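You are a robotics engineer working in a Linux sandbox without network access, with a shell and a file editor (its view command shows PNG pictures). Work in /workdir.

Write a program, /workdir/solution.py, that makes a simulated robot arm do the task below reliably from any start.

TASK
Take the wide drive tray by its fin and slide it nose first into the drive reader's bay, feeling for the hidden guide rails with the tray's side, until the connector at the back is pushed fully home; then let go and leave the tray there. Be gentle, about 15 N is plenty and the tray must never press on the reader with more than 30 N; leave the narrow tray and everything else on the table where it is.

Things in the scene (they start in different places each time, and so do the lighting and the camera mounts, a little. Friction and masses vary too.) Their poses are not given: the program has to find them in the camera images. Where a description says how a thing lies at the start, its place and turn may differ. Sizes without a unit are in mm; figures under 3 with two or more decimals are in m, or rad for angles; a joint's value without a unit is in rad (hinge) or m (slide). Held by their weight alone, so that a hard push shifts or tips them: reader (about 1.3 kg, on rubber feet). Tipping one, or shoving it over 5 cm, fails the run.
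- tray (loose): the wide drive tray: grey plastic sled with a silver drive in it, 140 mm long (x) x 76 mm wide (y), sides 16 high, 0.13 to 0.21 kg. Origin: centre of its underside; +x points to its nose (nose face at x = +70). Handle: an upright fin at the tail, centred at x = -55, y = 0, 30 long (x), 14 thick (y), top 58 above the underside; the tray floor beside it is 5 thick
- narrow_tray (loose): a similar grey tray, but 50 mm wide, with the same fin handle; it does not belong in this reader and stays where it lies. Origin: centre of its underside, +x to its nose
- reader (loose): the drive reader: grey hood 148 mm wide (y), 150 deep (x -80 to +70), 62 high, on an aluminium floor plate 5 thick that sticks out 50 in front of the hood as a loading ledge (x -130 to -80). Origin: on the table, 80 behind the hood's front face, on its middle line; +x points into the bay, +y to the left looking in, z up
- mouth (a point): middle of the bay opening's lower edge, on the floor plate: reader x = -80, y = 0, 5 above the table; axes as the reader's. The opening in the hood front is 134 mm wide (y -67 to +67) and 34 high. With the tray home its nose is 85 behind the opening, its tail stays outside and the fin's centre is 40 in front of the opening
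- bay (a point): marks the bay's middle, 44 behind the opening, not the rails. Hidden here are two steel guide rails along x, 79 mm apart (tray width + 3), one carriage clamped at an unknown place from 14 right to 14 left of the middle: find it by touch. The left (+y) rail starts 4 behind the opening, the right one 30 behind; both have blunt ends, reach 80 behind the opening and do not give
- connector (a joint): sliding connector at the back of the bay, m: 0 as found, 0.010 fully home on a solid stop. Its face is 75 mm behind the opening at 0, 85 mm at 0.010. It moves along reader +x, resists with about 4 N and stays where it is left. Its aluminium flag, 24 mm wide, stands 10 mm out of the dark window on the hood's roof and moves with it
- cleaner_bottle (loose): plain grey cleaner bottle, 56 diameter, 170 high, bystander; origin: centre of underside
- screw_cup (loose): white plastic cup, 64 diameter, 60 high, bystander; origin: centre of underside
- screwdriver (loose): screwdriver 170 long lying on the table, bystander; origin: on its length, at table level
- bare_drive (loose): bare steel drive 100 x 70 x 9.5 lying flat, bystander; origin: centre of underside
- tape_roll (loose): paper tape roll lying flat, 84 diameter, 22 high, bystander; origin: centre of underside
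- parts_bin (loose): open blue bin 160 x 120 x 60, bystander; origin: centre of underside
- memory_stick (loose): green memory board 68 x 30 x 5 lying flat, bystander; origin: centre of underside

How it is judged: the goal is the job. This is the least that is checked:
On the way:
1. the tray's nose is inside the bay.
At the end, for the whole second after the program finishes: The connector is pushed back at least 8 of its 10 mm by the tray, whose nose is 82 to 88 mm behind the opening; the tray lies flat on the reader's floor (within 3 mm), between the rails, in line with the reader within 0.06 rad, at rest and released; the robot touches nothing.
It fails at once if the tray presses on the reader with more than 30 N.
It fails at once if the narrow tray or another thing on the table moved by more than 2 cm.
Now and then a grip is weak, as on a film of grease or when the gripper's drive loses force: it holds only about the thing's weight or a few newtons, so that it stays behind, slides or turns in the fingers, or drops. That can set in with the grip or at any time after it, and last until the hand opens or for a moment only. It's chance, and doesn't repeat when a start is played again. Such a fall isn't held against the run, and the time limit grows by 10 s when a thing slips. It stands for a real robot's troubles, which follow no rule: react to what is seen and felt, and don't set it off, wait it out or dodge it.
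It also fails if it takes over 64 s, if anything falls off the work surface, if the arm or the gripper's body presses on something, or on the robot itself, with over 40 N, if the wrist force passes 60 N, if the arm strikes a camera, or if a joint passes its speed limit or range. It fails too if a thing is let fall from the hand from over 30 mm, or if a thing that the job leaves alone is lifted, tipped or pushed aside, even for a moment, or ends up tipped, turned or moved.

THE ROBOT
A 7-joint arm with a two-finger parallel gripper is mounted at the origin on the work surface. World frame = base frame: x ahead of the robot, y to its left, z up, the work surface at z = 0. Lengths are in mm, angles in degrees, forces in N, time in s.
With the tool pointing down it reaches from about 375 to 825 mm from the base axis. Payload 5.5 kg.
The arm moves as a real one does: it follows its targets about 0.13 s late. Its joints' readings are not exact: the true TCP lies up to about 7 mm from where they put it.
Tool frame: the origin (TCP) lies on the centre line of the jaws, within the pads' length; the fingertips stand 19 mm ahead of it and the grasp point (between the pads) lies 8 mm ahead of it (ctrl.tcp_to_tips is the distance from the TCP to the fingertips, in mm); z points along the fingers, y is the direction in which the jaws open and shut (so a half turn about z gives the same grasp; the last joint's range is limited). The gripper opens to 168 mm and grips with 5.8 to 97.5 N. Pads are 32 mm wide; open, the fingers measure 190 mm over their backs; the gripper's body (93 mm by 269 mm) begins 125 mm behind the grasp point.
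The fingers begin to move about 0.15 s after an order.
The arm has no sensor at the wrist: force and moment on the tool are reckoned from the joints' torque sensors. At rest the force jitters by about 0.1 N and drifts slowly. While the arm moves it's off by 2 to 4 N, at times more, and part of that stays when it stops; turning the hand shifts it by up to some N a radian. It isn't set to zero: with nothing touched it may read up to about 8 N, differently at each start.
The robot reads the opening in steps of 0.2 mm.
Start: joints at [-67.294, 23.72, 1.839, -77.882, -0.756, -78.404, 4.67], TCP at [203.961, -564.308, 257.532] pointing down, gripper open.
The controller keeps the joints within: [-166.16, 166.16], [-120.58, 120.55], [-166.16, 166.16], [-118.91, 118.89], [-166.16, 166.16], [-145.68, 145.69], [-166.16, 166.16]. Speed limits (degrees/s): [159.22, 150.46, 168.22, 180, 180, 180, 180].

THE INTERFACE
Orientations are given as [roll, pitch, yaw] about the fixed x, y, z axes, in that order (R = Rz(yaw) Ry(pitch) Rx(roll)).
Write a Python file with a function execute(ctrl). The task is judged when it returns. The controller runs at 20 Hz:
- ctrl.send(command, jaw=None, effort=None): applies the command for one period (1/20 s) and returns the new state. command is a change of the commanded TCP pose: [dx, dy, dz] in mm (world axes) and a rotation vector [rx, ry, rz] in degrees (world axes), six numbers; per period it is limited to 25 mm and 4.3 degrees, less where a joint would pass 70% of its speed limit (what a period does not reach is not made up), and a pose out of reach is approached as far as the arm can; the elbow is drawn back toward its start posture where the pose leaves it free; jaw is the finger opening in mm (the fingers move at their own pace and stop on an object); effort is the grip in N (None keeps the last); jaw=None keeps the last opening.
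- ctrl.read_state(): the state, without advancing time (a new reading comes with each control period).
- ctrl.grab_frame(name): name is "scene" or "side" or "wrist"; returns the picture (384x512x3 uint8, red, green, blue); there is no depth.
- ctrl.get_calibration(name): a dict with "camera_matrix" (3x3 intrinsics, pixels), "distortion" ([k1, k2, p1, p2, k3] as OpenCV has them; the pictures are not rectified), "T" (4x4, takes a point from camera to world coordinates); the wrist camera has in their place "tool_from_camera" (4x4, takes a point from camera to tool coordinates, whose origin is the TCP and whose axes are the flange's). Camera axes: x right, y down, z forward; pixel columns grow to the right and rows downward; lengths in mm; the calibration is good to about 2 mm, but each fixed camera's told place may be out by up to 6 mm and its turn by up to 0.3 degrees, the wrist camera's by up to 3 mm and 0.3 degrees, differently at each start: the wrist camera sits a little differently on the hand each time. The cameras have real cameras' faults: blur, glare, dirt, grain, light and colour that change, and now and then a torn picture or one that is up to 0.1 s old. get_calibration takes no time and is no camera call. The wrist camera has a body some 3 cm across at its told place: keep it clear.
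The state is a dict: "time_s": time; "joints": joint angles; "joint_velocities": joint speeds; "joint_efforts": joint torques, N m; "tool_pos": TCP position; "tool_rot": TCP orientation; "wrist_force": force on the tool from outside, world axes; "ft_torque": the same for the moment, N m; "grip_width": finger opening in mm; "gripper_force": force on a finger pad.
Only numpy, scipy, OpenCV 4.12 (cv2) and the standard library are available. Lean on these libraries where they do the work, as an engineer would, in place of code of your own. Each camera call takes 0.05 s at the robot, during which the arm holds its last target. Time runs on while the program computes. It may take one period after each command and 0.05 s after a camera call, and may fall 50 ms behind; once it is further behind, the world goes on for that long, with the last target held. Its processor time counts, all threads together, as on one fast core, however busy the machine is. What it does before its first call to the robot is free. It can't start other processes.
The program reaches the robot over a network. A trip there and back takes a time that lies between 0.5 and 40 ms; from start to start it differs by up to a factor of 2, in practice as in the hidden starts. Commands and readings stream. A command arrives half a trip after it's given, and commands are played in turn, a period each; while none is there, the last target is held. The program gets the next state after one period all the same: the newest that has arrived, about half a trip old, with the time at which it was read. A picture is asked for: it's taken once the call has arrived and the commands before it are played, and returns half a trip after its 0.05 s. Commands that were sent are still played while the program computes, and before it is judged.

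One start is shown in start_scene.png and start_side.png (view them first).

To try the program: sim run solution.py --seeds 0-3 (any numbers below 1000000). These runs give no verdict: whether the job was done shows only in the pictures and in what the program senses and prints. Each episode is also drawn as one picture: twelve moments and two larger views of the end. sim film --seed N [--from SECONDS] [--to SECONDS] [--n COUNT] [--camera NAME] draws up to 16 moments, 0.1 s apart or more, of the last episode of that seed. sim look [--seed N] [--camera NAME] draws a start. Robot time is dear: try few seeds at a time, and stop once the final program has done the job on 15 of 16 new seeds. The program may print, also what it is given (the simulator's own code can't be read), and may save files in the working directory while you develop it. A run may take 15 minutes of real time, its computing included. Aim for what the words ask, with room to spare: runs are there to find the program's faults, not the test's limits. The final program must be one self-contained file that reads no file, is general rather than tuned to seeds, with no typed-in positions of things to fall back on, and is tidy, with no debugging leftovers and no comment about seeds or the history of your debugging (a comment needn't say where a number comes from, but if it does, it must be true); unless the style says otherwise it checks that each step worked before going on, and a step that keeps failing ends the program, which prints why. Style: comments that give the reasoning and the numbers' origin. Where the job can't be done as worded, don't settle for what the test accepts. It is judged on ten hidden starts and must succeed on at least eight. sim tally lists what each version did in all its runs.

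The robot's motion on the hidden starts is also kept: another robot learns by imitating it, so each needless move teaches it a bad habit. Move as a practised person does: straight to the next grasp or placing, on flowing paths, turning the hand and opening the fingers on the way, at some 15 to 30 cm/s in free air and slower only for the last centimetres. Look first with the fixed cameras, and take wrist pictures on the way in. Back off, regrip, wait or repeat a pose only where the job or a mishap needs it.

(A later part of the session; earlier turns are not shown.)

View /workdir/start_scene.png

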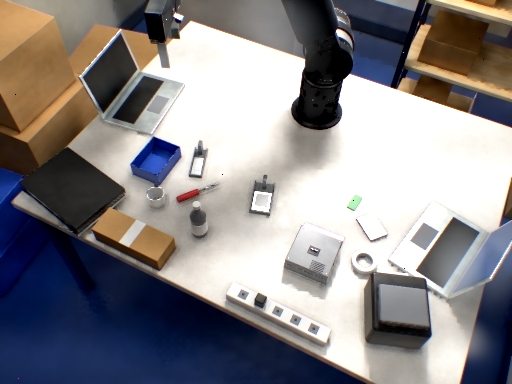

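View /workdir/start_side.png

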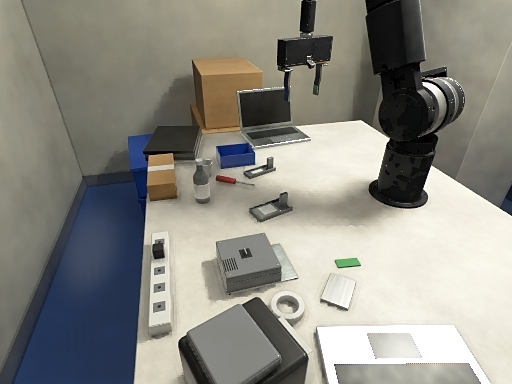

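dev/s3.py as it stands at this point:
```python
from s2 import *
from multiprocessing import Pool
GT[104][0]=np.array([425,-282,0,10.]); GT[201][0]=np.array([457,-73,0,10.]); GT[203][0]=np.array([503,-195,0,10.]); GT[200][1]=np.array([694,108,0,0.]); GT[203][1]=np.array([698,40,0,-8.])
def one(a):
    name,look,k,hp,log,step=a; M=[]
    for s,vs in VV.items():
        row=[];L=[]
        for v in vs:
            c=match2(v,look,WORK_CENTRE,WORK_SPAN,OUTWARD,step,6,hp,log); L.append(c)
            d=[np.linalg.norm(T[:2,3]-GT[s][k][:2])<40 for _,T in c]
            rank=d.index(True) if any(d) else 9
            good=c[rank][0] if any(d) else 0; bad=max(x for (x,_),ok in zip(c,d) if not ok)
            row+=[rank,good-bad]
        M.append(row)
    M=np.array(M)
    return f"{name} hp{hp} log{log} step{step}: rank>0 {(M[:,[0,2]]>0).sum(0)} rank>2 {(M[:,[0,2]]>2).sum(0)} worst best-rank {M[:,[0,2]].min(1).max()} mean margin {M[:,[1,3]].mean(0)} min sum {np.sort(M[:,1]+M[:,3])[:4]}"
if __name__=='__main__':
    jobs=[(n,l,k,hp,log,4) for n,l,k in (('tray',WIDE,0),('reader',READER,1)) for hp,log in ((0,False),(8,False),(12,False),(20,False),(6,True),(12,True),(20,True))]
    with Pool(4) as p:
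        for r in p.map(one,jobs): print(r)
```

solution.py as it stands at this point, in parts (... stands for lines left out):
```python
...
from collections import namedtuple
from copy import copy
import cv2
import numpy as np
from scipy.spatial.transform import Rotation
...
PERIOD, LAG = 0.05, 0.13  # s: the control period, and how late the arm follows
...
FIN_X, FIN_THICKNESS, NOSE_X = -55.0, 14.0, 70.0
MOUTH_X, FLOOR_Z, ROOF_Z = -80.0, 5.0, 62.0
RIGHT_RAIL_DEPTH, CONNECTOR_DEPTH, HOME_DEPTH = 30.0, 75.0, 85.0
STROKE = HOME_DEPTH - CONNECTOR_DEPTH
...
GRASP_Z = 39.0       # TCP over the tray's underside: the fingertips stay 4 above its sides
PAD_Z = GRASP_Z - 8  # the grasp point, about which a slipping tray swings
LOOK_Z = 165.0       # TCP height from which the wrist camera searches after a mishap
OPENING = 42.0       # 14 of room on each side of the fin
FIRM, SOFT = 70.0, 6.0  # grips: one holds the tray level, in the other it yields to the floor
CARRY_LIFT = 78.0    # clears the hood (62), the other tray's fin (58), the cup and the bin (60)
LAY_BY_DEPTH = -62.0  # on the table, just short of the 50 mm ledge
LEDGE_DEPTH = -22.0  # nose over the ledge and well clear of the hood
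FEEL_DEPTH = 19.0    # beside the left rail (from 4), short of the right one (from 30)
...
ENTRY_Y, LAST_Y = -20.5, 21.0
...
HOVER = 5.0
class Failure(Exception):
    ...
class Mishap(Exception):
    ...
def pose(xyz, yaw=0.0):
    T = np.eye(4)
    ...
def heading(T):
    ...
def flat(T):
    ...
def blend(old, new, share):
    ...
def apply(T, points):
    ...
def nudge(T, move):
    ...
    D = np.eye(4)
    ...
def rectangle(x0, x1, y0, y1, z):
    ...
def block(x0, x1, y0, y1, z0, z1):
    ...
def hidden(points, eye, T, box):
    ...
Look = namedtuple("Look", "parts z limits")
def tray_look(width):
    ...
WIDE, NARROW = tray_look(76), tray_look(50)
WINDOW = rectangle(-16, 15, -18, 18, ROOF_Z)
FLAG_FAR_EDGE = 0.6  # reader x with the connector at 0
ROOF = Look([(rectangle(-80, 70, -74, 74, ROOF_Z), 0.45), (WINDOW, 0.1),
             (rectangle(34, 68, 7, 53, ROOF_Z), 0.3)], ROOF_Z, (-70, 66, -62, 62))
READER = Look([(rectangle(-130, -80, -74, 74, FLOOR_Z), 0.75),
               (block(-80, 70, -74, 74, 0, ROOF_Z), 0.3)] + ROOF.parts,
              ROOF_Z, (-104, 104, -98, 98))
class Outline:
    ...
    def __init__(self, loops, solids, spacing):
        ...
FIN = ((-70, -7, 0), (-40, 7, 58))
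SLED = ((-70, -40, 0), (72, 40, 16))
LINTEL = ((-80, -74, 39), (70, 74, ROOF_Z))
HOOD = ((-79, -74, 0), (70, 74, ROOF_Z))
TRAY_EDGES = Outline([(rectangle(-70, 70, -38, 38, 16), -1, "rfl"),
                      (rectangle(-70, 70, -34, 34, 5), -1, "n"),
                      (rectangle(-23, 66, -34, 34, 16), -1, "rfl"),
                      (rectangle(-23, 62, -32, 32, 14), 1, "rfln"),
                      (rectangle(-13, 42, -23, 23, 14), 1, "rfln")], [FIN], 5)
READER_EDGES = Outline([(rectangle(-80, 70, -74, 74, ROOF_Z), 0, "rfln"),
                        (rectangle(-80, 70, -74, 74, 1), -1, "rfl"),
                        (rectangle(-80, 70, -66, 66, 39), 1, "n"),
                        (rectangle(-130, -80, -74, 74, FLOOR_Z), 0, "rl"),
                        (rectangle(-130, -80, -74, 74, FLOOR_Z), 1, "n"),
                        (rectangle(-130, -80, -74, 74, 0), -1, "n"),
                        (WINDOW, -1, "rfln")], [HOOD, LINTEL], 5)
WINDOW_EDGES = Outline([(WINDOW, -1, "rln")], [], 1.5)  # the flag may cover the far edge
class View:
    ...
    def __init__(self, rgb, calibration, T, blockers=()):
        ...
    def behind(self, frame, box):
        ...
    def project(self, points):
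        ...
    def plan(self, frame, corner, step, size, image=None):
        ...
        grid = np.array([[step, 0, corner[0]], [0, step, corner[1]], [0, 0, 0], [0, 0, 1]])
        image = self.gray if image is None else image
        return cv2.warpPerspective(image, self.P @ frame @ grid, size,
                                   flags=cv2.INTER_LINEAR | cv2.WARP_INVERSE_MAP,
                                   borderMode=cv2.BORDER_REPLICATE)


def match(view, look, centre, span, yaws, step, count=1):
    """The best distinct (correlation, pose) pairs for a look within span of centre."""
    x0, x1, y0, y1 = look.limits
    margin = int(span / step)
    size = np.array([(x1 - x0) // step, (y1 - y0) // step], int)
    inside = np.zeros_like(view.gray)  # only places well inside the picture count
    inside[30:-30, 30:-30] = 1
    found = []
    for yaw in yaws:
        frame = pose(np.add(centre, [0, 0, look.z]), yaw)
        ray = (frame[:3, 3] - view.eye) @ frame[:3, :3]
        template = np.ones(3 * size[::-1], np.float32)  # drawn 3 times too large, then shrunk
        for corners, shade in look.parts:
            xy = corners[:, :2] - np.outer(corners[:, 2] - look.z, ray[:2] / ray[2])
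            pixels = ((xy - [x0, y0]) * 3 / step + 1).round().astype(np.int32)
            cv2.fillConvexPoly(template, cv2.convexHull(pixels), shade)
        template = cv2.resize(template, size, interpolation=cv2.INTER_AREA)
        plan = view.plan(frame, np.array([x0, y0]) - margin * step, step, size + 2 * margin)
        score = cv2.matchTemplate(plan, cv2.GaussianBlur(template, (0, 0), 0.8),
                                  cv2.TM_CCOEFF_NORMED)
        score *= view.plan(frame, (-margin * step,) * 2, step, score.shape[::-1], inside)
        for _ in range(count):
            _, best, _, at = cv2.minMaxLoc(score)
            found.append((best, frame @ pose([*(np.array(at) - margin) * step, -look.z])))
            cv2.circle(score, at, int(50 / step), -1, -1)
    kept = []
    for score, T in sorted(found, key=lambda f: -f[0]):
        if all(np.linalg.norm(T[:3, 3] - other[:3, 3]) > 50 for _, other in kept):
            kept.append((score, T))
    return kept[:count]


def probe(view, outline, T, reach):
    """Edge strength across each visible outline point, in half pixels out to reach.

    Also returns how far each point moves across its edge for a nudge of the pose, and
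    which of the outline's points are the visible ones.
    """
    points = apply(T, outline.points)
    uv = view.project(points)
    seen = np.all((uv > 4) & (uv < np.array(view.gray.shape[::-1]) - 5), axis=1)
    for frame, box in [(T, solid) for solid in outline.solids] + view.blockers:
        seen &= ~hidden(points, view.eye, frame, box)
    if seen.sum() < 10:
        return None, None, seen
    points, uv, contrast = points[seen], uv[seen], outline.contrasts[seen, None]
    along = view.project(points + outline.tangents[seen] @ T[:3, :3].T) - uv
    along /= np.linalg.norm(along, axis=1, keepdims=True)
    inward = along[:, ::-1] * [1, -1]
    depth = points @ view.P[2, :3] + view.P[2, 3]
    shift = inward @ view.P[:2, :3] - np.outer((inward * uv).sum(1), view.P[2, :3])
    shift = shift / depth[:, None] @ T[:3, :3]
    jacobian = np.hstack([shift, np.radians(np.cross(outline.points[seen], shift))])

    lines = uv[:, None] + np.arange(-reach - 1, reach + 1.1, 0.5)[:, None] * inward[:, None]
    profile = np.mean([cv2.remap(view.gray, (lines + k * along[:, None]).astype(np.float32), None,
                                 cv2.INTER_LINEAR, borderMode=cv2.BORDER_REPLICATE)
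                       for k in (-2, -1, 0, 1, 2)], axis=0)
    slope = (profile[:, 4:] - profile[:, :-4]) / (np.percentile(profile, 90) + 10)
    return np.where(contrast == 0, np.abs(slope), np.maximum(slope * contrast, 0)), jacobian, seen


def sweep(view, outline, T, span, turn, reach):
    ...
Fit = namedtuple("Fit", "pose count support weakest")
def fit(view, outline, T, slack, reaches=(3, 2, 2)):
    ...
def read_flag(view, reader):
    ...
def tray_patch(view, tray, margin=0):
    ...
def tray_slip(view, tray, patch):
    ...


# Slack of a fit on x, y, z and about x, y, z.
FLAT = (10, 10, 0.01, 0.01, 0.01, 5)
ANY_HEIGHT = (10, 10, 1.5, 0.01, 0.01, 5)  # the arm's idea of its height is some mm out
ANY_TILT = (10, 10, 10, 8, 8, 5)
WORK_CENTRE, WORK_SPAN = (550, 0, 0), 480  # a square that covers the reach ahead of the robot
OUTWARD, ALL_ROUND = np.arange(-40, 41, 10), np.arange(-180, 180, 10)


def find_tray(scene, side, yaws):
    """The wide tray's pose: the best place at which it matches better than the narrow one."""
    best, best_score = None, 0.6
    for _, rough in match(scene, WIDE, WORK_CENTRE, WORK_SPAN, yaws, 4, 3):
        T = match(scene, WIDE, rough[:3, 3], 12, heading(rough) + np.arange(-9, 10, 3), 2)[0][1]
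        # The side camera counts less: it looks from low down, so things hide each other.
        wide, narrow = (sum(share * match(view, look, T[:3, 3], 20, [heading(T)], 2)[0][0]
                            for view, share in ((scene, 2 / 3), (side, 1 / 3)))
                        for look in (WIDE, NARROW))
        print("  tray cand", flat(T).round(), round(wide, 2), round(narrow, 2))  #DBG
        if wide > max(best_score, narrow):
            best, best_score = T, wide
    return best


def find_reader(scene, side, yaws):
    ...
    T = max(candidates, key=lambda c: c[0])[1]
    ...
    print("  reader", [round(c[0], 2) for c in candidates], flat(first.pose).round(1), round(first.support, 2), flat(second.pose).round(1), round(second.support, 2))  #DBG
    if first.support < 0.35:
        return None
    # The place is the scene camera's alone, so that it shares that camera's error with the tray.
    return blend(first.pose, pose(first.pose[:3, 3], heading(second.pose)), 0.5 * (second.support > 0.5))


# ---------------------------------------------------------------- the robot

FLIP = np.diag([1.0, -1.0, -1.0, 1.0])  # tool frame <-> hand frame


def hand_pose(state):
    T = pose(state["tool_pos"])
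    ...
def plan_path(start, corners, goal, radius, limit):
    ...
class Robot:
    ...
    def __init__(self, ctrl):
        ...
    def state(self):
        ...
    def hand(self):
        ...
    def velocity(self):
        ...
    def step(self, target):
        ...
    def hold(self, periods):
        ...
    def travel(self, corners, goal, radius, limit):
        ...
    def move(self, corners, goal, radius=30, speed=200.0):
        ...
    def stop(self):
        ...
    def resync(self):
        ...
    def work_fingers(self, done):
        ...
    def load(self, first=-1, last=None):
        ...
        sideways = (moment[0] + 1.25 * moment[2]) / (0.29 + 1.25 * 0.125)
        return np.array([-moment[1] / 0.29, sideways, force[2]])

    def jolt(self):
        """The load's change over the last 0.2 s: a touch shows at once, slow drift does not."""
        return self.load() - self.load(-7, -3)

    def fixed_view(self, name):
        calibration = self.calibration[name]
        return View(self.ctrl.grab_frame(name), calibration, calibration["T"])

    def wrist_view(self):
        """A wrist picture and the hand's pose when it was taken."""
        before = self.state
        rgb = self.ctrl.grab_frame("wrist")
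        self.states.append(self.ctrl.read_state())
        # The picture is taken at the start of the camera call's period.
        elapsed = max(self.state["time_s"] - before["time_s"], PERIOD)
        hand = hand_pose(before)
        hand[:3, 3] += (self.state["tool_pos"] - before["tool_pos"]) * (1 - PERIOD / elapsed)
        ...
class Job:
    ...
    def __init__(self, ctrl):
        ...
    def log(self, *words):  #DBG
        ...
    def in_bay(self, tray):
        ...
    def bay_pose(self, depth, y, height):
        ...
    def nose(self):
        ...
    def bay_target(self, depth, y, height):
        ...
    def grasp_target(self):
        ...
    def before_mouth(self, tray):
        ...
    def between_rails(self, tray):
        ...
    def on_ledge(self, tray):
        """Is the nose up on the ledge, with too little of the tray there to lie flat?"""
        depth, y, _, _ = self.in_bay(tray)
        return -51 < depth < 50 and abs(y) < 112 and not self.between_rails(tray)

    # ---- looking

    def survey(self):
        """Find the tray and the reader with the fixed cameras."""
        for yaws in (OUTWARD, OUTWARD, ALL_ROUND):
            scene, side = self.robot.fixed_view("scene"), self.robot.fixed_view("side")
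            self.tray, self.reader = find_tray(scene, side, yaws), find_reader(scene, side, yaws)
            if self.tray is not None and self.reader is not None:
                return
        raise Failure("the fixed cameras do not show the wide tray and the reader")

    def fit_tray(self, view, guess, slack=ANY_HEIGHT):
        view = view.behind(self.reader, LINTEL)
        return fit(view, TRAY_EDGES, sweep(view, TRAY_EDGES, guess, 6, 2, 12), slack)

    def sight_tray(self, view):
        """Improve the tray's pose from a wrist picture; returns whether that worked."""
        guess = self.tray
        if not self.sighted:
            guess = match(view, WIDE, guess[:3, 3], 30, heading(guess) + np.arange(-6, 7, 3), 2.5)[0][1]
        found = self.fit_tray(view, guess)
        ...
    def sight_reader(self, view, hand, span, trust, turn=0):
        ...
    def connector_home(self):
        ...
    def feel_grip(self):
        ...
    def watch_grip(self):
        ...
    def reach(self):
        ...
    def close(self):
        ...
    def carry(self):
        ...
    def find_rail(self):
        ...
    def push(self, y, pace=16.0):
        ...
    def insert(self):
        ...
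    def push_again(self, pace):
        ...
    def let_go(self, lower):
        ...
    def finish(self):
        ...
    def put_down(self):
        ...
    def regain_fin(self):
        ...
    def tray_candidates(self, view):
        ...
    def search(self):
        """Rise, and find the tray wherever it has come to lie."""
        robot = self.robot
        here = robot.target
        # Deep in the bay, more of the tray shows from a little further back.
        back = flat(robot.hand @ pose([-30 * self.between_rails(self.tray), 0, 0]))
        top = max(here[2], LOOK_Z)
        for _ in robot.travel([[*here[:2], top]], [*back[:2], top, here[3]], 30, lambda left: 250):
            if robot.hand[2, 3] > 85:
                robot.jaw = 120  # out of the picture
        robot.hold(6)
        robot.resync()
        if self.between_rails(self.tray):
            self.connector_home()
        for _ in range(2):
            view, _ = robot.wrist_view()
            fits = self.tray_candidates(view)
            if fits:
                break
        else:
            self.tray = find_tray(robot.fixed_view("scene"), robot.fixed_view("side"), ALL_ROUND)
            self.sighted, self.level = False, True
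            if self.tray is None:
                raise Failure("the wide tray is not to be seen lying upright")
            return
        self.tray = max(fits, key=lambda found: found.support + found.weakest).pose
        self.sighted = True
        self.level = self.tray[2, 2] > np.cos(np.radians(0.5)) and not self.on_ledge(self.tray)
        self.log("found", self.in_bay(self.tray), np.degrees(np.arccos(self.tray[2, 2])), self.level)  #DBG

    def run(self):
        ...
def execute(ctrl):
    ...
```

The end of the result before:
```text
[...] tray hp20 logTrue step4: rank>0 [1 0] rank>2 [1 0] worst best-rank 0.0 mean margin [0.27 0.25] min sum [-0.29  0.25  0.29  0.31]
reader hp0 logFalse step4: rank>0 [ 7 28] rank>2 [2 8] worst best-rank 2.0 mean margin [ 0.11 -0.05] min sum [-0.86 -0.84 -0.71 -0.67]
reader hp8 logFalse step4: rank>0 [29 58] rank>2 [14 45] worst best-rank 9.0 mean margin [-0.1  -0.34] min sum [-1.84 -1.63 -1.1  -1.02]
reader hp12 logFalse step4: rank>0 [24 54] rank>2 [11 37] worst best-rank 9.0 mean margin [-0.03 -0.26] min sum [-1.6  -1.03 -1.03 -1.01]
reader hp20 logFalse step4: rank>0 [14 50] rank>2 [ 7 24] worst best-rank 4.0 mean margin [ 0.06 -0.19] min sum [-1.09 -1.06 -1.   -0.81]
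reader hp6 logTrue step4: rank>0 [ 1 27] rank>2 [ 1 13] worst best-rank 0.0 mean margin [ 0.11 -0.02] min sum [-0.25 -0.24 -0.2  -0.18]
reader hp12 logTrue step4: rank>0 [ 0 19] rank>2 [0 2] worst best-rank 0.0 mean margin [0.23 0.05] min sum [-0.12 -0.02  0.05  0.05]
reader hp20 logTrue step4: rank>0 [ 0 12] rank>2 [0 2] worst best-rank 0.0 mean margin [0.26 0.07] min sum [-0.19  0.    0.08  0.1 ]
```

```bash
cd /workdir && python - <<'E'
s=open('solution.py').read()
old=s[s.index("def match(view"):s.index("def probe(")]
new='''def detail(image, step):
    """Log brightness less its local mean, which takes out shadows, glare and lens dirt."""
    image = cv2.log(image)
    width = int(60 / step) | 1
    return image - cv2.stackBlur(image, (width, width))


def match(view, look, centre, span, yaws, step, count=1):
    """The best distinct (correlation, pose) pairs for a look within span of centre."""
    x0, x1, y0, y1 = look.limits
    margin = int(span / step)
    size = np.array([(x1 - x0) // step, (y1 - y0) // step], int)
    inside = np.zeros_like(view.gray)  # only places well inside the picture count
    inside[30:-30, 30:-30] = 1
    # A faint chequer keeps blank areas, such as burnt-out ones, from correlating by chance.
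    chequer = np.float32(0.06) * (np.indices(size[::-1] + 2 * margin, np.float32).sum(0) % 2)
    found = []
    for yaw in yaws:
        frame = pose(np.add(centre, [0, 0, look.z]), yaw)
        ray = (frame[:3, 3] - view.eye) @ frame[:3, :3]
        template = np.ones(3 * size[::-1], np.float32)  # drawn 3 times too large, then shrunk
        for corners, shade in look.parts:
            xy = corners[:, :2] - np.outer(corners[:, 2] - look.z, ray[:2] / ray[2])
            pixels = ((xy - [x0, y0]) * 3 / step + 1).round().astype(np.int32)
            cv2.fillConvexPoly(template, cv2.convexHull(pixels), shade)
        template = cv2.resize(template, size, interpolation=cv2.INTER_AREA)
        template = cv2.GaussianBlur(template, (0, 0), 0.8)
        plan = view.plan(frame, np.array([x0, y0]) - margin * step, step, size + 2 * margin)
        # The offsets keep the grain of the darkest parts from swamping the logarithm.
        score = cv2.matchTemplate(detail(plan + 10, step) + chequer, detail(template + 0.06, step),
                                  cv2.TM_CCOEFF_NORMED)
        score *= view.plan(frame, (-margin * step,) * 2, step, score.shape[::-1], inside)
        for _ in range(count):
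            _, best, _, at = cv2.minMaxLoc(score)
            found.append((best, frame @ pose([*(np.array(at) - margin) * step, -look.z])))
            cv2.circle(score, at, int(50 / step), -1, -1)
    return distinct(found)[:count]


def distinct(found):
    """(Score, pose) pairs, best first, without those that lie at a better one's place."""
    kept = []
    for score, T in sorted(found, key=lambda f: -f[0]):
        if all(np.linalg.norm(T[:3, 3] - other[:3, 3]) > 50 for _, other in kept):
            kept.append((score, T))
    return kept


'''
s=s.replace(old,new)
open('solution.py','w').write(s)
E
cat > dev/s4.py <<'E'
from s3 import *
import solution as S
from multiprocessing import Pool
def det(kind,w):
    def d(image,step):
        image=cv2.log(image)
        if kind=='g': return image-cv2.GaussianBlur(image,(0,0),w/step,borderType=cv2.BORDER_REPLICATE)
        k=int(w/step)|1
        if kind=='s': return image-cv2.stackBlur(image,(k,k))
        return image-cv2.blur(image,(k,k),borderType=cv2.BORDER_REPLICATE)
    return d
def one(a):
    name,look,k,kind,w,step=a; M=[]; S.detail=det(kind,w); t=time.process_time()
    for s,vs in VV.items():
        row=[]
        for v in vs:
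            c=S.match(v,look,WORK_CENTRE,WORK_SPAN,OUTWARD,step,6)
            d=[np.linalg.norm(T[:2,3]-GT[s][k][:2])<40 for _,T in c]
            rank=d.index(True) if any(d) else 9
            good=c[rank][0] if any(d) else 0; bad=max(x for (x,_),ok in zip(c,d) if not ok)
            row+=[rank,good-bad]
        M.append(row)
    M=np.array(M)
    return f"{name} {kind}{w} step{step}: rank>0 {(M[:,[0,2]]>0).sum(0)} rank>2 {(M[:,[0,2]]>2).sum(0)} worst {M[:,[0,2]].min(1).max()} margin {M[:,[1,3]].mean(0)} min sum {np.sort(M[:,1]+M[:,3])[:4]} t {(time.process_time()-t)/128:.3f}"
if __name__=='__main__':
    jobs=[(n,l,k,kind,w,st) for n,l,k in (('tray',WIDE,0),('reader',READER,1)) for kind,w,st in (('g',20,4),('g',30,4),('b',60,4),('b',80,4),('b',110,4),('b',80,5),('b',80,6),('s',120,5))]
    with Pool(4) as p:
        for r in p.map(one,jobs): print(r)
E
python dev/s4.py
```

```text
tray g20 step4: rank>0 [1 0] rank>2 [1 0] worst 0.0 margin [0.27 0.25] min sum [-0.27  0.26  0.27  0.3 ] t 0.063
tray g30 step4: rank>0 [1 0] rank>2 [1 0] worst 0.0 margin [0.24 0.25] min sum [-0.3   0.22  0.25  0.26] t 0.062
tray b60 step4: rank>0 [1 0] rank>2 [1 0] worst 0.0 margin [0.26 0.24] min sum [-0.29  0.22  0.25  0.27] t 0.054
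tray b80 step4: rank>0 [1 0] rank>2 [1 0] worst 0.0 margin [0.25 0.24] min sum [-0.3   0.21  0.22  0.23] t 0.053
tray b110 step4: rank>0 [1 1] rank>2 [1 1] worst 0.0 margin [0.22 0.2 ] min sum [-0.62 -0.38  0.18  0.23] t 0.053
tray b80 step5: rank>0 [1 0] rank>2 [1 0] worst 0.0 margin [0.22 0.21] min sum [-0.31  0.2   0.21  0.26] t 0.034
tray b80 step6: rank>0 [1 0] rank>2 [1 0] worst 0.0 margin [0.18 0.19] min sum [-0.35  0.09  0.15  0.17] t 0.021
tray s120 step5: rank>0 [1 0] rank>2 [1 0] worst 0.0 margin [0.22 0.22] min sum [-0.34  0.22  0.22  0.26] t 0.033
reader g20 step4: rank>0 [ 0 13] rank>2 [0 2] worst 0.0 margin [0.25 0.07] min sum [-0.19 -0.01  0.07  0.08] t 0.064
reader g30 step4: rank>0 [ 0 15] rank>2 [0 2] worst 0.0 margin [0.25 0.06] min sum [-0.24 -0.05  0.08  0.11] t 0.072
reader b60 step4: rank>0 [ 0 14] rank>2 [0 2] worst 0.0 margin [0.24 0.06] min sum [-0.21 -0.05  0.03  0.06] t 0.060
reader b80 step4: rank>0 [ 0 15] rank>2 [0 2] worst 0.0 margin [0.25 0.06] min sum [-0.29 -0.08  0.06  0.07] t 0.061
reader b110 step4: rank>0 [ 0 18] rank>2 [0 3] worst 0.0 margin [0.24 0.05] min sum [-0.29 -0.1   0.05  0.1 ] t 0.058
reader b80 step5: rank>0 [ 0 14] rank>2 [0 3] worst 0.0 margin [0.24 0.05] min sum [-0.3  -0.25 -0.1   0.07] t 0.033
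reader b80 step6: rank>0 [ 0 15] rank>2 [0 2] worst 0.0 margin [0.23 0.05] min sum [-0.3  -0.23 -0.06  0.06] t 0.025
reader s120 step5: rank>0 [ 0 12] rank>2 [0 3] worst 0.0 margin [0.25 0.07] min sum [-0.24 -0.05  0.11  0.11] t 0.037
```

```bash
cd /workdir && python - <<'E'
s=open('solution.py').read()
s=s.replace('''    image = cv2.log(image)
    width = int(60 / step) | 1
    return image - cv2.stackBlur(image, (width, width))
''','''    image = cv2.log(image)
    return image - cv2.GaussianBlur(image, (0, 0), 20 / step, borderType=cv2.BORDER_REPLICATE)
''')
old=s[s.index("def find_tray("):s.index("# ---------------------------------------------------------------- the robot")]
new='''def likely_places(views, look, yaws, step):
    """The rough poses at which any of the cameras finds a look best."""
    found = [match(view, look, WORK_CENTRE, WORK_SPAN, yaws, step, 2) for view in views]
    return [T for _, T in distinct(sum(found, []))]


def find_tray(views, yaws):
    """Each camera's (correlation, pose) for the wide tray, told from the narrow one by all."""
    best = [(0.0, None)] * len(views)
    for rough in likely_places(views, WIDE, yaws, 4):
        near = heading(rough) + np.arange(-9, 10, 3)
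        wide = [match(view, WIDE, rough[:3, 3], 30, near, 2.5)[0] for view in views]
        narrow = [match(view, NARROW, T[:3, 3], 20, [heading(T)], 2.5)[0]
                  for view, (_, T) in zip(views, wide)]
        print("  tray cand", flat(rough).round(), np.round([s for s, _ in wide + narrow], 2))  #DBG
        if total(wide) > max(total(best), total(narrow)):
            best = wide
    return best


def find_reader(views, yaws):
    """Each camera's (support, pose) for the reader; its window and vent tell it from other boxes."""
    candidates = []
    for rough in likely_places(views, READER, yaws, 5):
        near = heading(rough) + np.arange(-12, 13, 4)
        candidates.append([match(view, ROOF, rough[:3, 3], 30, near, 3)[0] for view in views])
    print("  reader cand", [np.round([s for s, _ in c], 2) for c in candidates])  #DBG
    roofs = max(candidates, key=total)
    fits = [fit(view, READER_EDGES, sweep(view, READER_EDGES, T, 6, 6, 8), FLAT)
            for view, (_, T) in zip(views, roofs)]
    return [(found.support, found.pose) for found in fits]


def total(found):
    return sum(score for score, _ in found)


'''
s=s.replace(old,new)
open('solution.py','w').write(s)
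E
cat > dev/s5.py <<'E'
from s3 import *
for s,vs in VV.items():
    print('seed',s); t=time.process_time()
    T=find_tray(vs,OUTWARD); R=find_reader(vs,OUTWARD); t=time.process_time()-t
    rel=[flat(r)-flat(tt) for (_,r),(_,tt) in zip(R,T)]
    print('->',s,'tray',np.array([x for x,_ in T]),(flat(T[0][1])-GT[s][0])[[0,1,3]].round(),(flat(T[1][1])-GT[s][0])[[0,1,3]].round(),'reader',np.array([x for x,_ in R]),(flat(R[0][1])-GT[s][1])[[0,1,3]].round(1),(flat(R[1][1])-GT[s][1])[[0,1,3]].round(1),'rel',(rel[1]-rel[0])[:2].round(),round(t,2))
E
python dev/s5.py > data/s5.txt; grep -- '->' data/s5.txt; grep -A6 -E 'seed (104|200|201|203)$' data/s5.txt
```

```text
-> 0 tray [0.83 0.8 ] [0. 1. 0.] [10.  9.  0.] reader [0.58 0.77] [-0.   0.   0.8] [12.5  5.1 -0.8] rel [ 3. -3.] 0.5
-> 1 tray [0.83 0.73] [-0. -0.  0.] [-8. -0.  0.] reader [0.68 0.54] [ 0.   0.  -1.1] [-2.1 -0.4  1.1] rel [ 5. -0.] 0.58
-> 2 tray [0.75 0.74] [-1.  1.  0.] [ 9.  5. -3.] reader [0.64 0.7 ] [-0.  -0.  -0.4] [ 7.5 -4.5  0.3] rel [-2. -8.] 0.5
-> 3 tray [0.77 0.71] [-0.  2. -3.] [-8.  1. -3.] reader [0.53 0.74] [ 0.  -0.   0.1] [-4.  -1.7 -0.1] rel [4. 0.] 0.61
-> 4 tray [0.76 0.84] [-0. -0.  0.] [ 9. 10.  0.] reader [0.61 0.58] [0.  0.  0.2] [10.5  3.5 -0.6] rel [ 1. -7.] 0.5
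-> 5 tray [0.78 0.74] [-2.  0. -1.] [-0. 13.  2.] reader [0.64 0.55] [0.1 0.  0.3] [ 7.6  8.1 -0.4] rel [ 6. -4.] 0.58
-> 6 tray [0.8  0.83] [-2. -1.  0.] [-12.   6.   0.] reader [0.58 0.57] [-0.  -0.  -0.2] [-3.8  4.5  0.2] rel [ 6. -3.] 0.58
-> 7 tray [0.88 0.85] [2. 1. 0.] [12. -2.  0.] reader [0.52 0.72] [-0.   0.  -0.3] [ 7.9 -2.8  0.3] rel [-2. -0.] 0.55
-> 8 tray [0.66 0.78] [1. 1. 0.] [-16.  -9.   0.] reader [0.58 0.63] [ 0.   0.  -0.9] [-9.9 -6.6  1. ] rel [7. 3.] 0.54
-> 9 tray [0.84 0.83] [2. 1. 0.] [ 7. 13.  3.] reader [0.54 0.6 ] [ 0.  -0.  -0.1] [ 9.7 10.8  0.1] rel [ 4. -1.] 0.6
-> 10 tray [0.83 0.8 ] [-0.  1.  2.] [-5.  4.  2.] reader [0.65 0.77] [-0.   0.  -0.1] [-3.8  1.   0.2] rel [ 1. -2.] 0.58
-> 11 tray [0.7  0.81] [ 0.  1. -0.] [ 7.  3. -0.] reader [0.55 0.71] [ 0.   0.  -0.3] [ 9.4 -1.6  0.3] rel [ 2. -4.] 0.54
-> 12 tray [0.78 0.77] [ 0. -0. -0.] [-7. -4. -3.] reader [0.21 0.1 ] [260.1 -71.1   7.5] [248.2 -45.8   4.6] rel [-5. 28.] 0.55
-> 13 tray [0.81 0.82] [-2. -0. -0.] [-6. -4. -0.] reader [0.77 0.71] [ 0.  -0.  -0.5] [-0.5 -0.4  0.5] rel [4. 3.] 0.59
-> 14 tray [0.86 0.8 ] [-0. -0.  0.] [ 1. -3. -3.] reader [0.55 0.57] [0.  0.2 0.2] [  0.6 -13.1  -0.1] rel [ -1. -10.] 0.63
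-> 15 tray [0.83 0.79] [ 2. -1.  3.] [-6. -3. -0.] reader [0.55 0.66] [ 0.  -0.  -0.5] [-5.2 -1.4  0.4] rel [2. 0.] 0.52
-> 100 tray [0.83 0.84] [-2.  0. -0.] [ 3.  2. -0.] reader [0.64 0.76] [ 0.   0.  -0.3] [ 5.1 -0.4  0.3] rel [-0. -3.] 0.6
-> 101 tray [0.69 0.64] [-1.  2.  0.] [-5. -1.  0.] reader [0.56 0.52] [-0.1  0.   0.1] [-0.3 -4.9 -0.1] rel [ 4. -2.] 0.67
-> 102 tray [0.82 0.8 ] [ 0. -3. -0.] [  2. -15.  -0.] reader [0.6  0.63] [ 0.   0.  -0.6] [  3.8 -11.    0.6] rel [2. 2.] 0.54
-> 103 tray [0.81 0.79] [ 0. -2.  0.] [-8.  8.  0.] reader [0.53 0.54] [ 0.  -0.  -0.1] [-4.2  9.5  0.3] rel [ 4. -0.] 0.53
-> 104 tray [0.7  0.67] [ 0.  1. -0.] [-11.  -6.  -0.] reader [0.58 0.42] [-0. -0.  0.] [-8.2 -4.6  1.3] rel [3. 2.] 0.49
-> 105 tray [0.87 0.82] [-0.  2. -0.] [ 1.  7. -0.] reader [0.6  0.66] [-0.  -0.  -0.1] [3.7 2.2 0.1] rel [ 2. -3.] 0.62
-> 106 tray [0.83 0.79] [0. 2. 0.] [3. 4. 3.] reader [0.63 0.62] [ 0.  -0.1 -0.7] [4.1 2.6 0.7] rel [1. 1.] 0.54
-> 107 tray [0.83 0.8 ] [-2.  1.  0.] [-8.  8.  0.] reader [0.57 0.54] [-0.  -0.  -0.8] [-6.5  6.   0.7] rel [-1. -1.] 0.51
-> 108 tray [0.91 0.84] [1. 0. 0.] [17. 15.  0.] reader [0.62 0.75] [-0.   0.  -0.2] [13.6  5.5  0.3] rel [-2. -9.] 0.63
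-> 109 tray [0.77 0.86] [ 1. -1.  0.] [-2.  2.  0.] reader [0.55 0.66] [ 0.   0.1 -0.5] [-1.6 -2.1  0.5] rel [ 1. -5.] 0.48
-> 110 tray [0.66 0.82] [-2. -5. -4.] [-11. -36.   2.] reader [0.6 0.8] [ 0.  -0.1 -0.1] [ -1.  -25.6   0.1] rel [8. 6.] 0.48
-> 111 tray [0.72 0.72] [-2. -1. -0.] [ 3. -0. -0.] reader [0.6  0.62] [-0.  0. -0.] [11.9 -3.8  0. ] rel [ 7. -4.] 0.47
-> 200 tray [0.85 0.78] [-1. -0.  0.] [-4. 24.  0.] reader [0.59 0.65] [-0.9 -1.2 -6.9] [-4.4 15.1 -6.7] rel [-1. -9.] 0.6
-> 201 tray [0.62 0.74] [-1. -1. -3.] [ 4.  4. -3.] reader [0.6  0.62] [-0.  -0.  -0.6] [5.9 5.2 0.5] rel [ 2. -0.] 0.54
-> 202 tray [0.83 0.75] [-0.  0. -0.] [-2. 15. -0.] reader [0.6  0.55] [-0.  -0.  -1.4] [ 1.  11.   1.5] rel [ 3. -4.] 0.51
-> 203 tray [0.35 0.78] [17. -6.  3.] [-2. -1.  6.] reader [0.35 0.66] [ 0.4 -0.8 -0. ] [-10.7   3.2   1.4] rel [ 8. -2.] 0.58
-> 204 tray [0.86 0.84] [-0.  0.  0.] [ 0.  3. -3.] reader [0.6  0.68] [-0.2 -0.  -0.2] [ 0.3 -0.4  0.2] rel [-0. -3.] 0.58
-> 205 tray [0.82 0.79] [-2. -0.  0.] [12. 17.  0.] reader [0.53 0.58] [ 0.  -0.  -0.1] [10.2  9.5  0.1] rel [-4. -8.] 0.51
-> 206 tray [0.83 0.82] [ 0. -0.  0.] [-4. -8. -3.] reader [0.53 0.62] [-0.  -0.1 -0.7] [ 0.2 -3.5  0.7] rel [5. 4.] 0.57
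-> 207 tray [0.82 0.75] [1. 1. 0.] [16. 12.  0.] reader [0.47 0.49] [-0.  0.  0.] [11.5  6.7  2.4] rel [-3. -4.] 0.5
-> 208 tray [0.66 0.81] [-0.  0. -0.] [ 2. -2. -0.] reader [0.7  0.64] [-0.  -0.  -0.2] [ 7.5 -7.   0.2] rel [ 5. -5.] 0.59
-> 209 tray [0.86 0.84] [ 2. -0.  0.] [ 4. -8.  0.] reader [0.47 0.71] [ 0.2 -0.   0.2] [ 6.  -8.7 -0.1] rel [ 4. -1.] 0.53
-> 210 tray [0.86 0.79] [-0. -0.  0.] [ 1. -6.  0.] reader [0.53 0.6 ] [ 0.   0.  -0.4] [ 1.1 -7.3  0.4] rel [-0. -2.] 0.52
-> 211 tray [0.78 0.81] [2. 1. 0.] [-2.  5.  3.] reader [0.62 0.67] [ 0.  -0.  -0.9] [0.2 3.9 0.7] rel [ 4. -0.] 0.58
-> 212 tray [0.83 0.69] [ 1.  1. -0.] [14. 18. -0.] reader [0.72 0.76] [-0.   0.  -0.3] [8.3 8.7 0.4] rel [-4. -9.] 0.55
-> 213 tray [0.8 0.8] [-1.  0.  0.] [-20.  -4.   0.] reader [0.61 0.72] [-0.  -0.  -0.1] [-13.6  -4.7   0.1] rel [ 6. -0.] 0.52
-> 214 tray [0.77 0.74] [ 1. -2.  0.] [-0.  4.  0.] reader [0.18 0.12] [225.9 -14.9  19. ] [226.7  16.3  10.4] rel [ 2. 26.] 0.54
-> 215 tray [0.81 0.74] [ 2.  0. -0.] [ 3. -2. -0.] reader [0.67 0.72] [-0.  -0.  -0.4] [ 1.  -7.2  0.5] rel [-0. -5.] 0.55
-> 216 tray [0.75 0.79] [-1. -0. -1.] [-5.  4. -1.] reader [0.77 0.67] [ 0.  0. -1.] [-2.6  1.7  0.5] rel [ 1. -2.] 0.56
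-> 217 tray [0.69 0.78] [ 1.  1. -1.] [ -8. -14.  -4.] reader [0.57 0.53] [-0.   0.  -0.7] [ -3.6 -15.9   0.7] rel [ 5. -1.] 0.56
-> 218 tray [0.79 0.77] [ 0. -0.  0.] [-7. -1.  0.] reader [0.76 0.62] [-0.   0.  -0.2] [-3.6 -5.6  0.2] rel [ 4. -5.] 0.6
-> 219 tray [0.76 0.74] [-0. -0. -0.] [-0.  2. -0.] reader [0.54 0.54] [ 0.  -0.  -0.1] [ 4.3 -0.3  0.1] rel [ 5. -3.] 0.55
-> 220 tray [0.83 0.78] [-0. -0.  0.] [ -2. -10.   0.] reader [0.26 0.2 ] [226.6  -9.3  -9.3] [214.6   7.3  -5.8] rel [-10.  27.] 0.68
-> 221 tray [0.85 0.85] [-2.  2.  0.] [-7. 16. -3.] reader [0.64 0.63] [ 0.  -0.  -0.9] [-3.9 12.4  1. ] rel [ 0. -1.] 0.57
-> 222 tray [0.88 0.8 ] [-0.  0.  0.] [-3.  0.  0.] reader [0.6  0.79] [-0.   0.  -0.3] [-2.1 -0.1  0.3] rel [ 0. -0.] 0.54
-> 223 tray [0.83 0.8 ] [-2. -1. -0.] [-1.  4.  3.] reader [0.6  0.65] [-0.   0.  -0.7] [0.6 4.8 0.7] rel [-0. -1.] 0.59
-> 224 tray [0.9 0.8] [ 0. -0. -0.] [-9.  6. -0.] reader [0.59 0.62] [-0.  -0.  -0.3] [-5.4  1.8  0.3] rel [ 3. -4.] 0.56
-> 225 tray [0.88 0.83] [-0. -0.  0.] [1. 2. 0.] reader [0.62 0.76] [ 0.   0.  -0.3] [-1.9 -0.3  0.3] rel [-2. -3.] 0.62
-> 226 tray [0.85 0.73] [ 0. -0.  0.] [-5. -3.  0.] reader [0.52 0.66] [ 0.  -0.  -0.8] [-3.9 -7.6  0.9] rel [ 1. -5.] 0.61
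-> 227 tray [0.85 0.84] [-0. -0.  0.] [-6. -2.  0.] reader [0.48 0.66] [-0.  0.  0.] [-1.9 -3.3 -0. ] rel [ 4. -2.] 0.57
-> 228 tray [0.79 0.68] [ 0. -0.  0.] [ 1. -6.  0.] reader [0.55 0.7 ] [-0.   0.  -0.8] [ 1.  -3.   0.8] rel [1. 3.] 0.53
-> 229 tray [0.79 0.82] [-1. -0.  0.] [-15.   4.  -3.] reader [0.6  0.61] [-0.   0.  -0.5] [-9.6  1.9  0.5] rel [ 4. -3.] 0.69
-> 230 tray [0.81 0.75] [1. 1. 0.] [-6. 17.  3.] reader [0.25 0.19] [206.8 129.1 -10.9] [190.8 159.5 -11. ] rel [-9. 14.] 0.49
-> 231 tray [0.81 0.73] [ 2.  1. -0.] [ 2.  1. -0.] reader [0.55 0.68] [-0.  -0.  -0.4] [-0.7 -0.7  0.4] rel [-1. -1.] 0.51
-> 232 tray [0.86 0.56] [ 0. -1.  0.] [-6. -4.  0.] reader [0.23 0.15] [224.5 -61.6  12.9] [219.2 -41.3   7.3] rel [ 1. 24.] 0.55
-> 233 tray [0.9  0.86] [0. 0. 0.] [-1.  6.  0.] reader [0.49 0.59] [-0.   0.  -0.3] [3.8 3.8 0.3] rel [ 5. -2.] 0.48
-> 234 tray [0.74 0.81] [-1.  1. -1.] [-4. -9. -1.] reader [0.72 0.64] [-0.  -0.  -0.6] [-0.4 -8.8  0.6] rel [3. 1.] 0.52
-> 235 tray [0.81 0.75] [ 2.  0. -0.] [ 6.  9. -3.] reader [0.61 0.65] [ 0.   0.  -0.5] [4.2 5.  0.7] rel [-1. -4.] 0.59
seed 104
  tray cand [ 414. -288.    0.   10.] [0.7  0.67 0.5  0.54]
  tray cand [704. 431.   0.  20.] [0.19 0.43 0.21 0.41]
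  tray cand [ 554. -137.    0.   10.] [0.47 0.38 0.66 0.66]
  reader cand [array([0.81, 0.81]), array([0.78, 0.8 ])]
-> 104 tray [0.7  0.67] [ 0.  1. -0.] [-11.  -6.  -0.] reader [0.58 0.42] [-0. -0.  0.] [-8.2 -4.6  1.3] rel [3. 2.] 0.49
seed 105
--
seed 200
  tray cand [ 458. -316.    0.    0.] [0.85 0.78 0.57 0.72]
  tray cand [711. 446.   0.  20.] [0.23 0.56 0.28 0.53]
  tray cand [550. -56.   0.   0.] [0.42 0.48 0.68 0.79]
  reader cand [array([0.67, 0.8 ]), array([0.23, 0.15]), array([0.6 , 0.41])]
-> 200 tray [0.85 0.78] [-1. -0.  0.] [-4. 24.  0.] reader [0.59 0.65] [-0.9 -1.2 -6.9] [-4.4 15.1 -6.7] rel [-1. -9.] 0.6
seed 201
  tray cand [461. -69.   0.  10.] [0.62 0.74 0.46 0.59]
  tray cand [ 625. -497.    0.  -10.] [0.39 0.48 0.49 0.55]
  tray cand [ 476. -343.    0.  -20.] [0.47 0.49 0.58 0.83]
  reader cand [array([0.68, 0.74]), array([0.08, 0.15]), array([0.05, 0.33])]
-> 201 tray [0.62 0.74] [-1. -1. -3.] [ 4.  4. -3.] reader [0.6  0.62] [-0.  -0.  -0.6] [5.9 5.2 0.5] rel [ 2. -0.] 0.54
seed 202
--
seed 203
  tray cand [ 503. -195.    0.   10.] [0.35 0.78 0.29 0.7 ]
  tray cand [709. 428.   0.  20.] [0.19 0.57 0.18 0.52]
  tray cand [ 654. -448.    0.    0.] [0.47 0.3  0.49 0.42]
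  tray cand [684. 509.   0.  20.] [0.42 0.33 0.39 0.28]
  reader cand [array([0.72, 0.74]), array([0.21, 0.16]), array([0.41, 0.44])]
-> 203 tray [0.35 0.78] [17. -6.  3.] [-2. -1.  6.] reader [0.35 0.66] [ 0.4 -0.8 -0. ] [-10.7   3.2   1.4] rel [ 8. -2.] 0.58
```

```bash
cd /workdir && python - <<'E'
s=open('solution.py').read()
old=s[s.index("def find_reader("):s.index("def total(")]
new='''def find_reader(views, yaws):
    """Each camera's (support, pose) for the reader, at the place where its outline fits best."""
    candidates = []
    for rough in likely_places(views, READER, yaws, 5):
        near = heading(rough) + np.arange(-12, 13, 4)
        candidates.append([])
        for view in views:
            _, T = match(view, ROOF, rough[:3, 3], 30, near, 3)[0]
            found = fit(view, READER_EDGES, sweep(view, READER_EDGES, T, 6, 6, 8), FLAT)
            candidates[-1].append((found.support, found.pose))
    print("  reader cand", [np.round([s for s, _ in c], 2) for c in candidates])  #DBG
    return max(candidates, key=total)


'''
s=s.replace(old,new)
old=s[s.index("    def survey(self):"):s.index("    def fit_tray(")]
new='''    def survey(self):
        """Find the tray and the reader with the fixed cameras."""
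        for yaws in (OUTWARD, OUTWARD, ALL_ROUND):
            views = self.robot.fixed_views()
            trays, readers = find_tray(views, yaws), find_reader(views, yaws)
            # Both places are taken from one camera, so that they share its error.
            for (score, tray), (support, reader) in zip(trays, readers):
                if score > TRAY_SEEN and support > READER_SEEN:
                    yaw = np.mean([heading(T) for s, T in readers if s > READER_SEEN])
                    self.tray, self.reader = tray, pose(reader[:3, 3], yaw)
                    return
        raise Failure("the fixed cameras do not show the wide tray and the reader")

'''
s=s.replace(old,new)
s=s.replace('''    def fixed_view(self, name):
        calibration = self.calibration[name]
        return View(self.ctrl.grab_frame(name), calibration, calibration["T"])
''','''    def fixed_view(self, name):
        calibration = self.calibration[name]
        return View(self.ctrl.grab_frame(name), calibration, calibration["T"])

    def fixed_views(self):
        """The scene camera comes first: it looks down more steeply and so places things better."""
        return [self.fixed_view("scene"), self.fixed_view("side")]
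''')
s=s.replace('''            self.tray = find_tray(robot.fixed_view("scene"), robot.fixed_view("side"), ALL_ROUND)
            self.sighted, self.level = False, True
            if self.tray is None:
                raise Failure("the wide tray is not to be seen lying upright")
            return
''','''            for score, tray in find_tray(robot.fixed_views(), ALL_ROUND):
                if score > TRAY_SEEN:
                    self.tray, self.sighted, self.level = tray, False, True
                    return
            raise Failure("the wide tray is not to be seen lying upright")
''')
s=s.replace('''OUTWARD, ALL_ROUND = np.arange(-40, 41, 10), np.arange(-180, 180, 10)
''','''OUTWARD, ALL_ROUND = np.arange(-40, 41, 10), np.arange(-180, 180, 10)
TRAY_SEEN, READER_SEEN = 0.55, 0.38  # the least correlation and edge support that are believed
''')
open('solution.py','w').write(s)
E
python dev/s5.py > data/s5.txt; grep -- '->' data/s5.txt | awk '{print}' | grep -E '^-> (12|214|220|230|232|203|110) '; grep 'reader cand' data/s5.txt | sed 's/array//g'| head -70;  grep -- '->' data/s5.txt | awk '{print $NF}' | sort | tail -3
python - <<'E'
import re,numpy as np
for blk in open('/workdir/data/s5.txt').read().split('seed ')[1:]:
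    c=np.array([r.split() for r in re.findall(r'tray cand \[.*?\] \[(.*?)\]',blk)],float)
    w=c[:,:2].sum(1); n=c[:,2:].sum(1); i=w.argmax(); o=[x for j,x in enumerate(w) if j!=i and w[j]>n[j]]
    if w[i]-n[i]<.25 or (o and w[i]-max(o)<.45): print(blk.split()[0],c[i],round(w[i]-n[i],2),o)
E
```

```text
-> 12 tray [0.78 0.77] [ 0. -0. -0.] [-7. -4. -3.] reader [0.58 0.79] [ 0.  -0.  -0.7] [-5.6 -1.9  0.7] rel [1. 1.] 0.8
-> 110 tray [0.66 0.82] [-2. -5. -4.] [-11. -36.   2.] reader [0.6 0.8] [ 0.  -0.1 -0.1] [ -1.  -25.6   0.1] rel [8. 6.] 0.84
-> 203 tray [0.35 0.78] [17. -6.  3.] [-2. -1.  6.] reader [0.35 0.66] [ 0.4 -0.8 -0. ] [-10.7   3.2   1.4] rel [ 8. -2.] 0.88
-> 214 tray [0.77 0.74] [ 1. -2.  0.] [-0.  4.  0.] reader [0.56 0.73] [-0.   0.  -0.5] [1.2 2.6 0.5] rel [ 2. -3.] 0.85
-> 220 tray [0.83 0.78] [-0. -0.  0.] [ -2. -10.   0.] reader [0.7  0.73] [-0.  -0.  -0.4] [ -0.6 -11.8   0.4] rel [ 1. -2.] 0.9
-> 230 tray [0.81 0.75] [1. 1. 0.] [-6. 17.  3.] reader [0.54 0.62] [-0.   0.  -0.7] [-3.1  7.3  0.7] rel [ 4. -9.] 1.1
-> 232 tray [0.86 0.56] [ 0. -1.  0.] [-6. -4.  0.] reader [0.49 0.55] [-0.  -0.  -0.2] [-1.9 -6.4  0.2] rel [ 4. -3.] 1.06
  reader cand [([0.58, 0.77]), ([0.18, 0.26]), ([0.23, 0.15])]
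  reader cand [([0.68, 0.54]), ([0.12, 0.24]), ([0.26, 0.21])]
  reader cand [([0.64, 0.7 ]), ([0.27, 0.34]), ([0.3 , 0.11])]
  reader cand [([0.53, 0.74]), ([0.15, 0.36]), ([0.25, 0.17])]
  reader cand [([0.61, 0.58]), ([0.18, 0.4 ])]
  reader cand [([0.64, 0.55]), ([0.31, 0.12]), ([0.22, 0.21])]
  reader cand [([0.58, 0.57]), ([0.24, 0.28]), ([0.16, 0.25])]
  reader cand [([0.52, 0.72]), ([0.09, 0.09]), ([0.22, 0.11])]
  reader cand [([0.58, 0.63]), ([0.21, 0.4 ]), ([0.29, 0.14])]
  reader cand [([0.54, 0.6 ]), ([0.2 , 0.28]), ([0.29, 0.29])]
  reader cand [([0.65, 0.77]), ([0.18, 0.35]), ([0.2 , 0.14])]
  reader cand [([0.55, 0.71]), ([0.05, 0.13]), ([0.29, 0.3 ])]
  reader cand [([0.58, 0.79]), ([0.21, 0.1 ]), ([0.25, 0.22])]
  reader cand [([0.77, 0.71]), ([0.43, 0.18]), ([0.15, 0.2 ])]
  reader cand [([0.55, 0.57]), ([0.27, 0.41]), ([0.23, 0.1 ])]
  reader cand [([0.55, 0.66]), ([0.27, 0.42]), ([0.15, 0.33])]
  reader cand [([0.64, 0.76]), ([0.26, 0.27]), ([0.25, 0.17])]
  reader cand [([0.56, 0.52]), ([0.12, 0.2 ]), ([0.21, 0.24])]
  reader cand [([0.6 , 0.63]), ([0.22, 0.1 ]), ([0.18, 0.19])]
  reader cand [([0.53, 0.54]), ([0.11, 0.25]), ([0.18, 0.32])]
  reader cand [([0.58, 0.42]), ([0.28, 0.16])]
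  reader cand [([0.6 , 0.66]), ([0.19, 0.14]), ([0.31, 0.09])]
  reader cand [([0.63, 0.62]), ([0.14, 0.21]), ([0.26, 0.05])]
  reader cand [([0.57, 0.54]), ([0.12, 0.32]), ([0.13, 0.15])]
  reader cand [([0.62, 0.75]), ([0.22, 0.23]), ([0.21, 0.16])]
  reader cand [([0.55, 0.66]), ([0.23, 0.26]), ([0.16, 0.21])]
  reader cand [([0.6, 0.8]), ([0.19, 0.14]), ([0.07, 0.16])]
  reader cand [([0.6 , 0.62]), ([0.27, 0.39]), ([0.12, 0.19])]
  reader cand [([0.59, 0.65]), ([0.18, 0.26]), ([0.18, 0.12])]
  reader cand [([0.6 , 0.62]), ([0.17, 0.21]), ([0.11, 0.12])]
  reader cand [([0.6 , 0.55]), ([0.23, 0.22]), ([0.26, 0.33])]
  reader cand [([0.35, 0.66]), ([0.09, 0.22]), ([0.09, 0.22])]
  reader cand [([0.6 , 0.68]), ([0.28, 0.21]), ([0.08, 0.17])]
  reader cand [([0.53, 0.58]), ([0.15, 0.18]), ([0.16, 0.09])]
  reader cand [([0.53, 0.62]), ([0.09, 0.24]), ([0.2 , 0.14])]
  reader cand [([0.47, 0.49]), ([0.2 , 0.38])]
  reader cand [([0.7 , 0.64]), ([0.19, 0.29]), ([0.12, 0.2 ])]
  reader cand [([0.47, 0.71]), ([0.06, 0.19]), ([0.25, 0.17])]
  reader cand [([0.53, 0.6 ]), ([0.2 , 0.38]), ([0.18, 0.23])]
  reader cand [([0.62, 0.67]), ([0.18, 0.24]), ([0.13, 0.21])]
  reader cand [([0.26, 0.28]), ([0.72, 0.76]), ([0.43, 0.14]), ([0.07, 0.29])]
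  reader cand [([0.61, 0.72]), ([0.34, 0.43])]
  reader cand [([0.56, 0.73]), ([0.18, 0.12]), ([0.2 , 0.41])]
  reader cand [([0.67, 0.72]), ([0.1 , 0.28])]
  reader cand [([0.77, 0.67]), ([0.17, 0.34]), ([0.25, 0.2 ])]
  reader cand [([0.57, 0.53]), ([0.33, 0.42]), ([0.14, 0.05])]
  reader cand [([0.76, 0.62]), ([0.14, 0.3 ]), ([0.25, 0.08])]
  reader cand [([0.54, 0.54]), ([0.16, 0.23]), ([0.13, 0.17])]
  reader cand [([0.7 , 0.73]), ([0.26, 0.2 ]), ([0.28, 0.14])]
  reader cand [([0.64, 0.63]), ([0.11, 0.18]), ([0.34, 0.19])]
  reader cand [([0.6 , 0.79]), ([0.25, 0.13]), ([0.13, 0.19])]
  reader cand [([0.6 , 0.65]), ([0.17, 0.29]), ([0.4 , 0.24])]
  reader cand [([0.59, 0.62]), ([0.26, 0.32]), ([0.2 , 0.12])]
  reader cand [([0.62, 0.76]), ([0.19, 0.29]), ([0.13, 0.16]), ([0.2, 0.1])]
  reader cand [([0.52, 0.66]), ([0.21, 0.11]), ([0.09, 0.06])]
  reader cand [([0.48, 0.66]), ([0.21, 0.18]), ([0.35, 0.25])]
  reader cand [([0.55, 0.7 ]), ([0.2 , 0.35]), ([0.22, 0.2 ]), ([0.24, 0.59])]
  reader cand [([0.6 , 0.61]), ([0.3 , 0.23]), ([0.13, 0.18])]
  reader cand [([0.54, 0.62]), ([0.25, 0.19]), ([0.14, 0.51]), ([0.14, 0.13])]
  reader cand [([0.55, 0.68]), ([0.19, 0.35]), ([0.32, 0.15])]
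  reader cand [([0.49, 0.55]), ([0.15, 0.48]), ([0.23, 0.15]), ([0.23, 0.31])]
  reader cand [([0.49, 0.59]), ([0.22, 0.23]), ([0.07, 0.04])]
  reader cand [([0.72, 0.64]), ([0.22, 0.28])]
  reader cand [([0.61, 0.65]), ([0.3 , 0.12]), ([0.12, 0.14])]
1.1
1.12
1.13
110 [0.66 0.82 0.59 0.73] 0.16 []
203 [0.35 0.78 0.29 0.7 ] 0.14 [np.float64(0.76), np.float64(0.75)]
```

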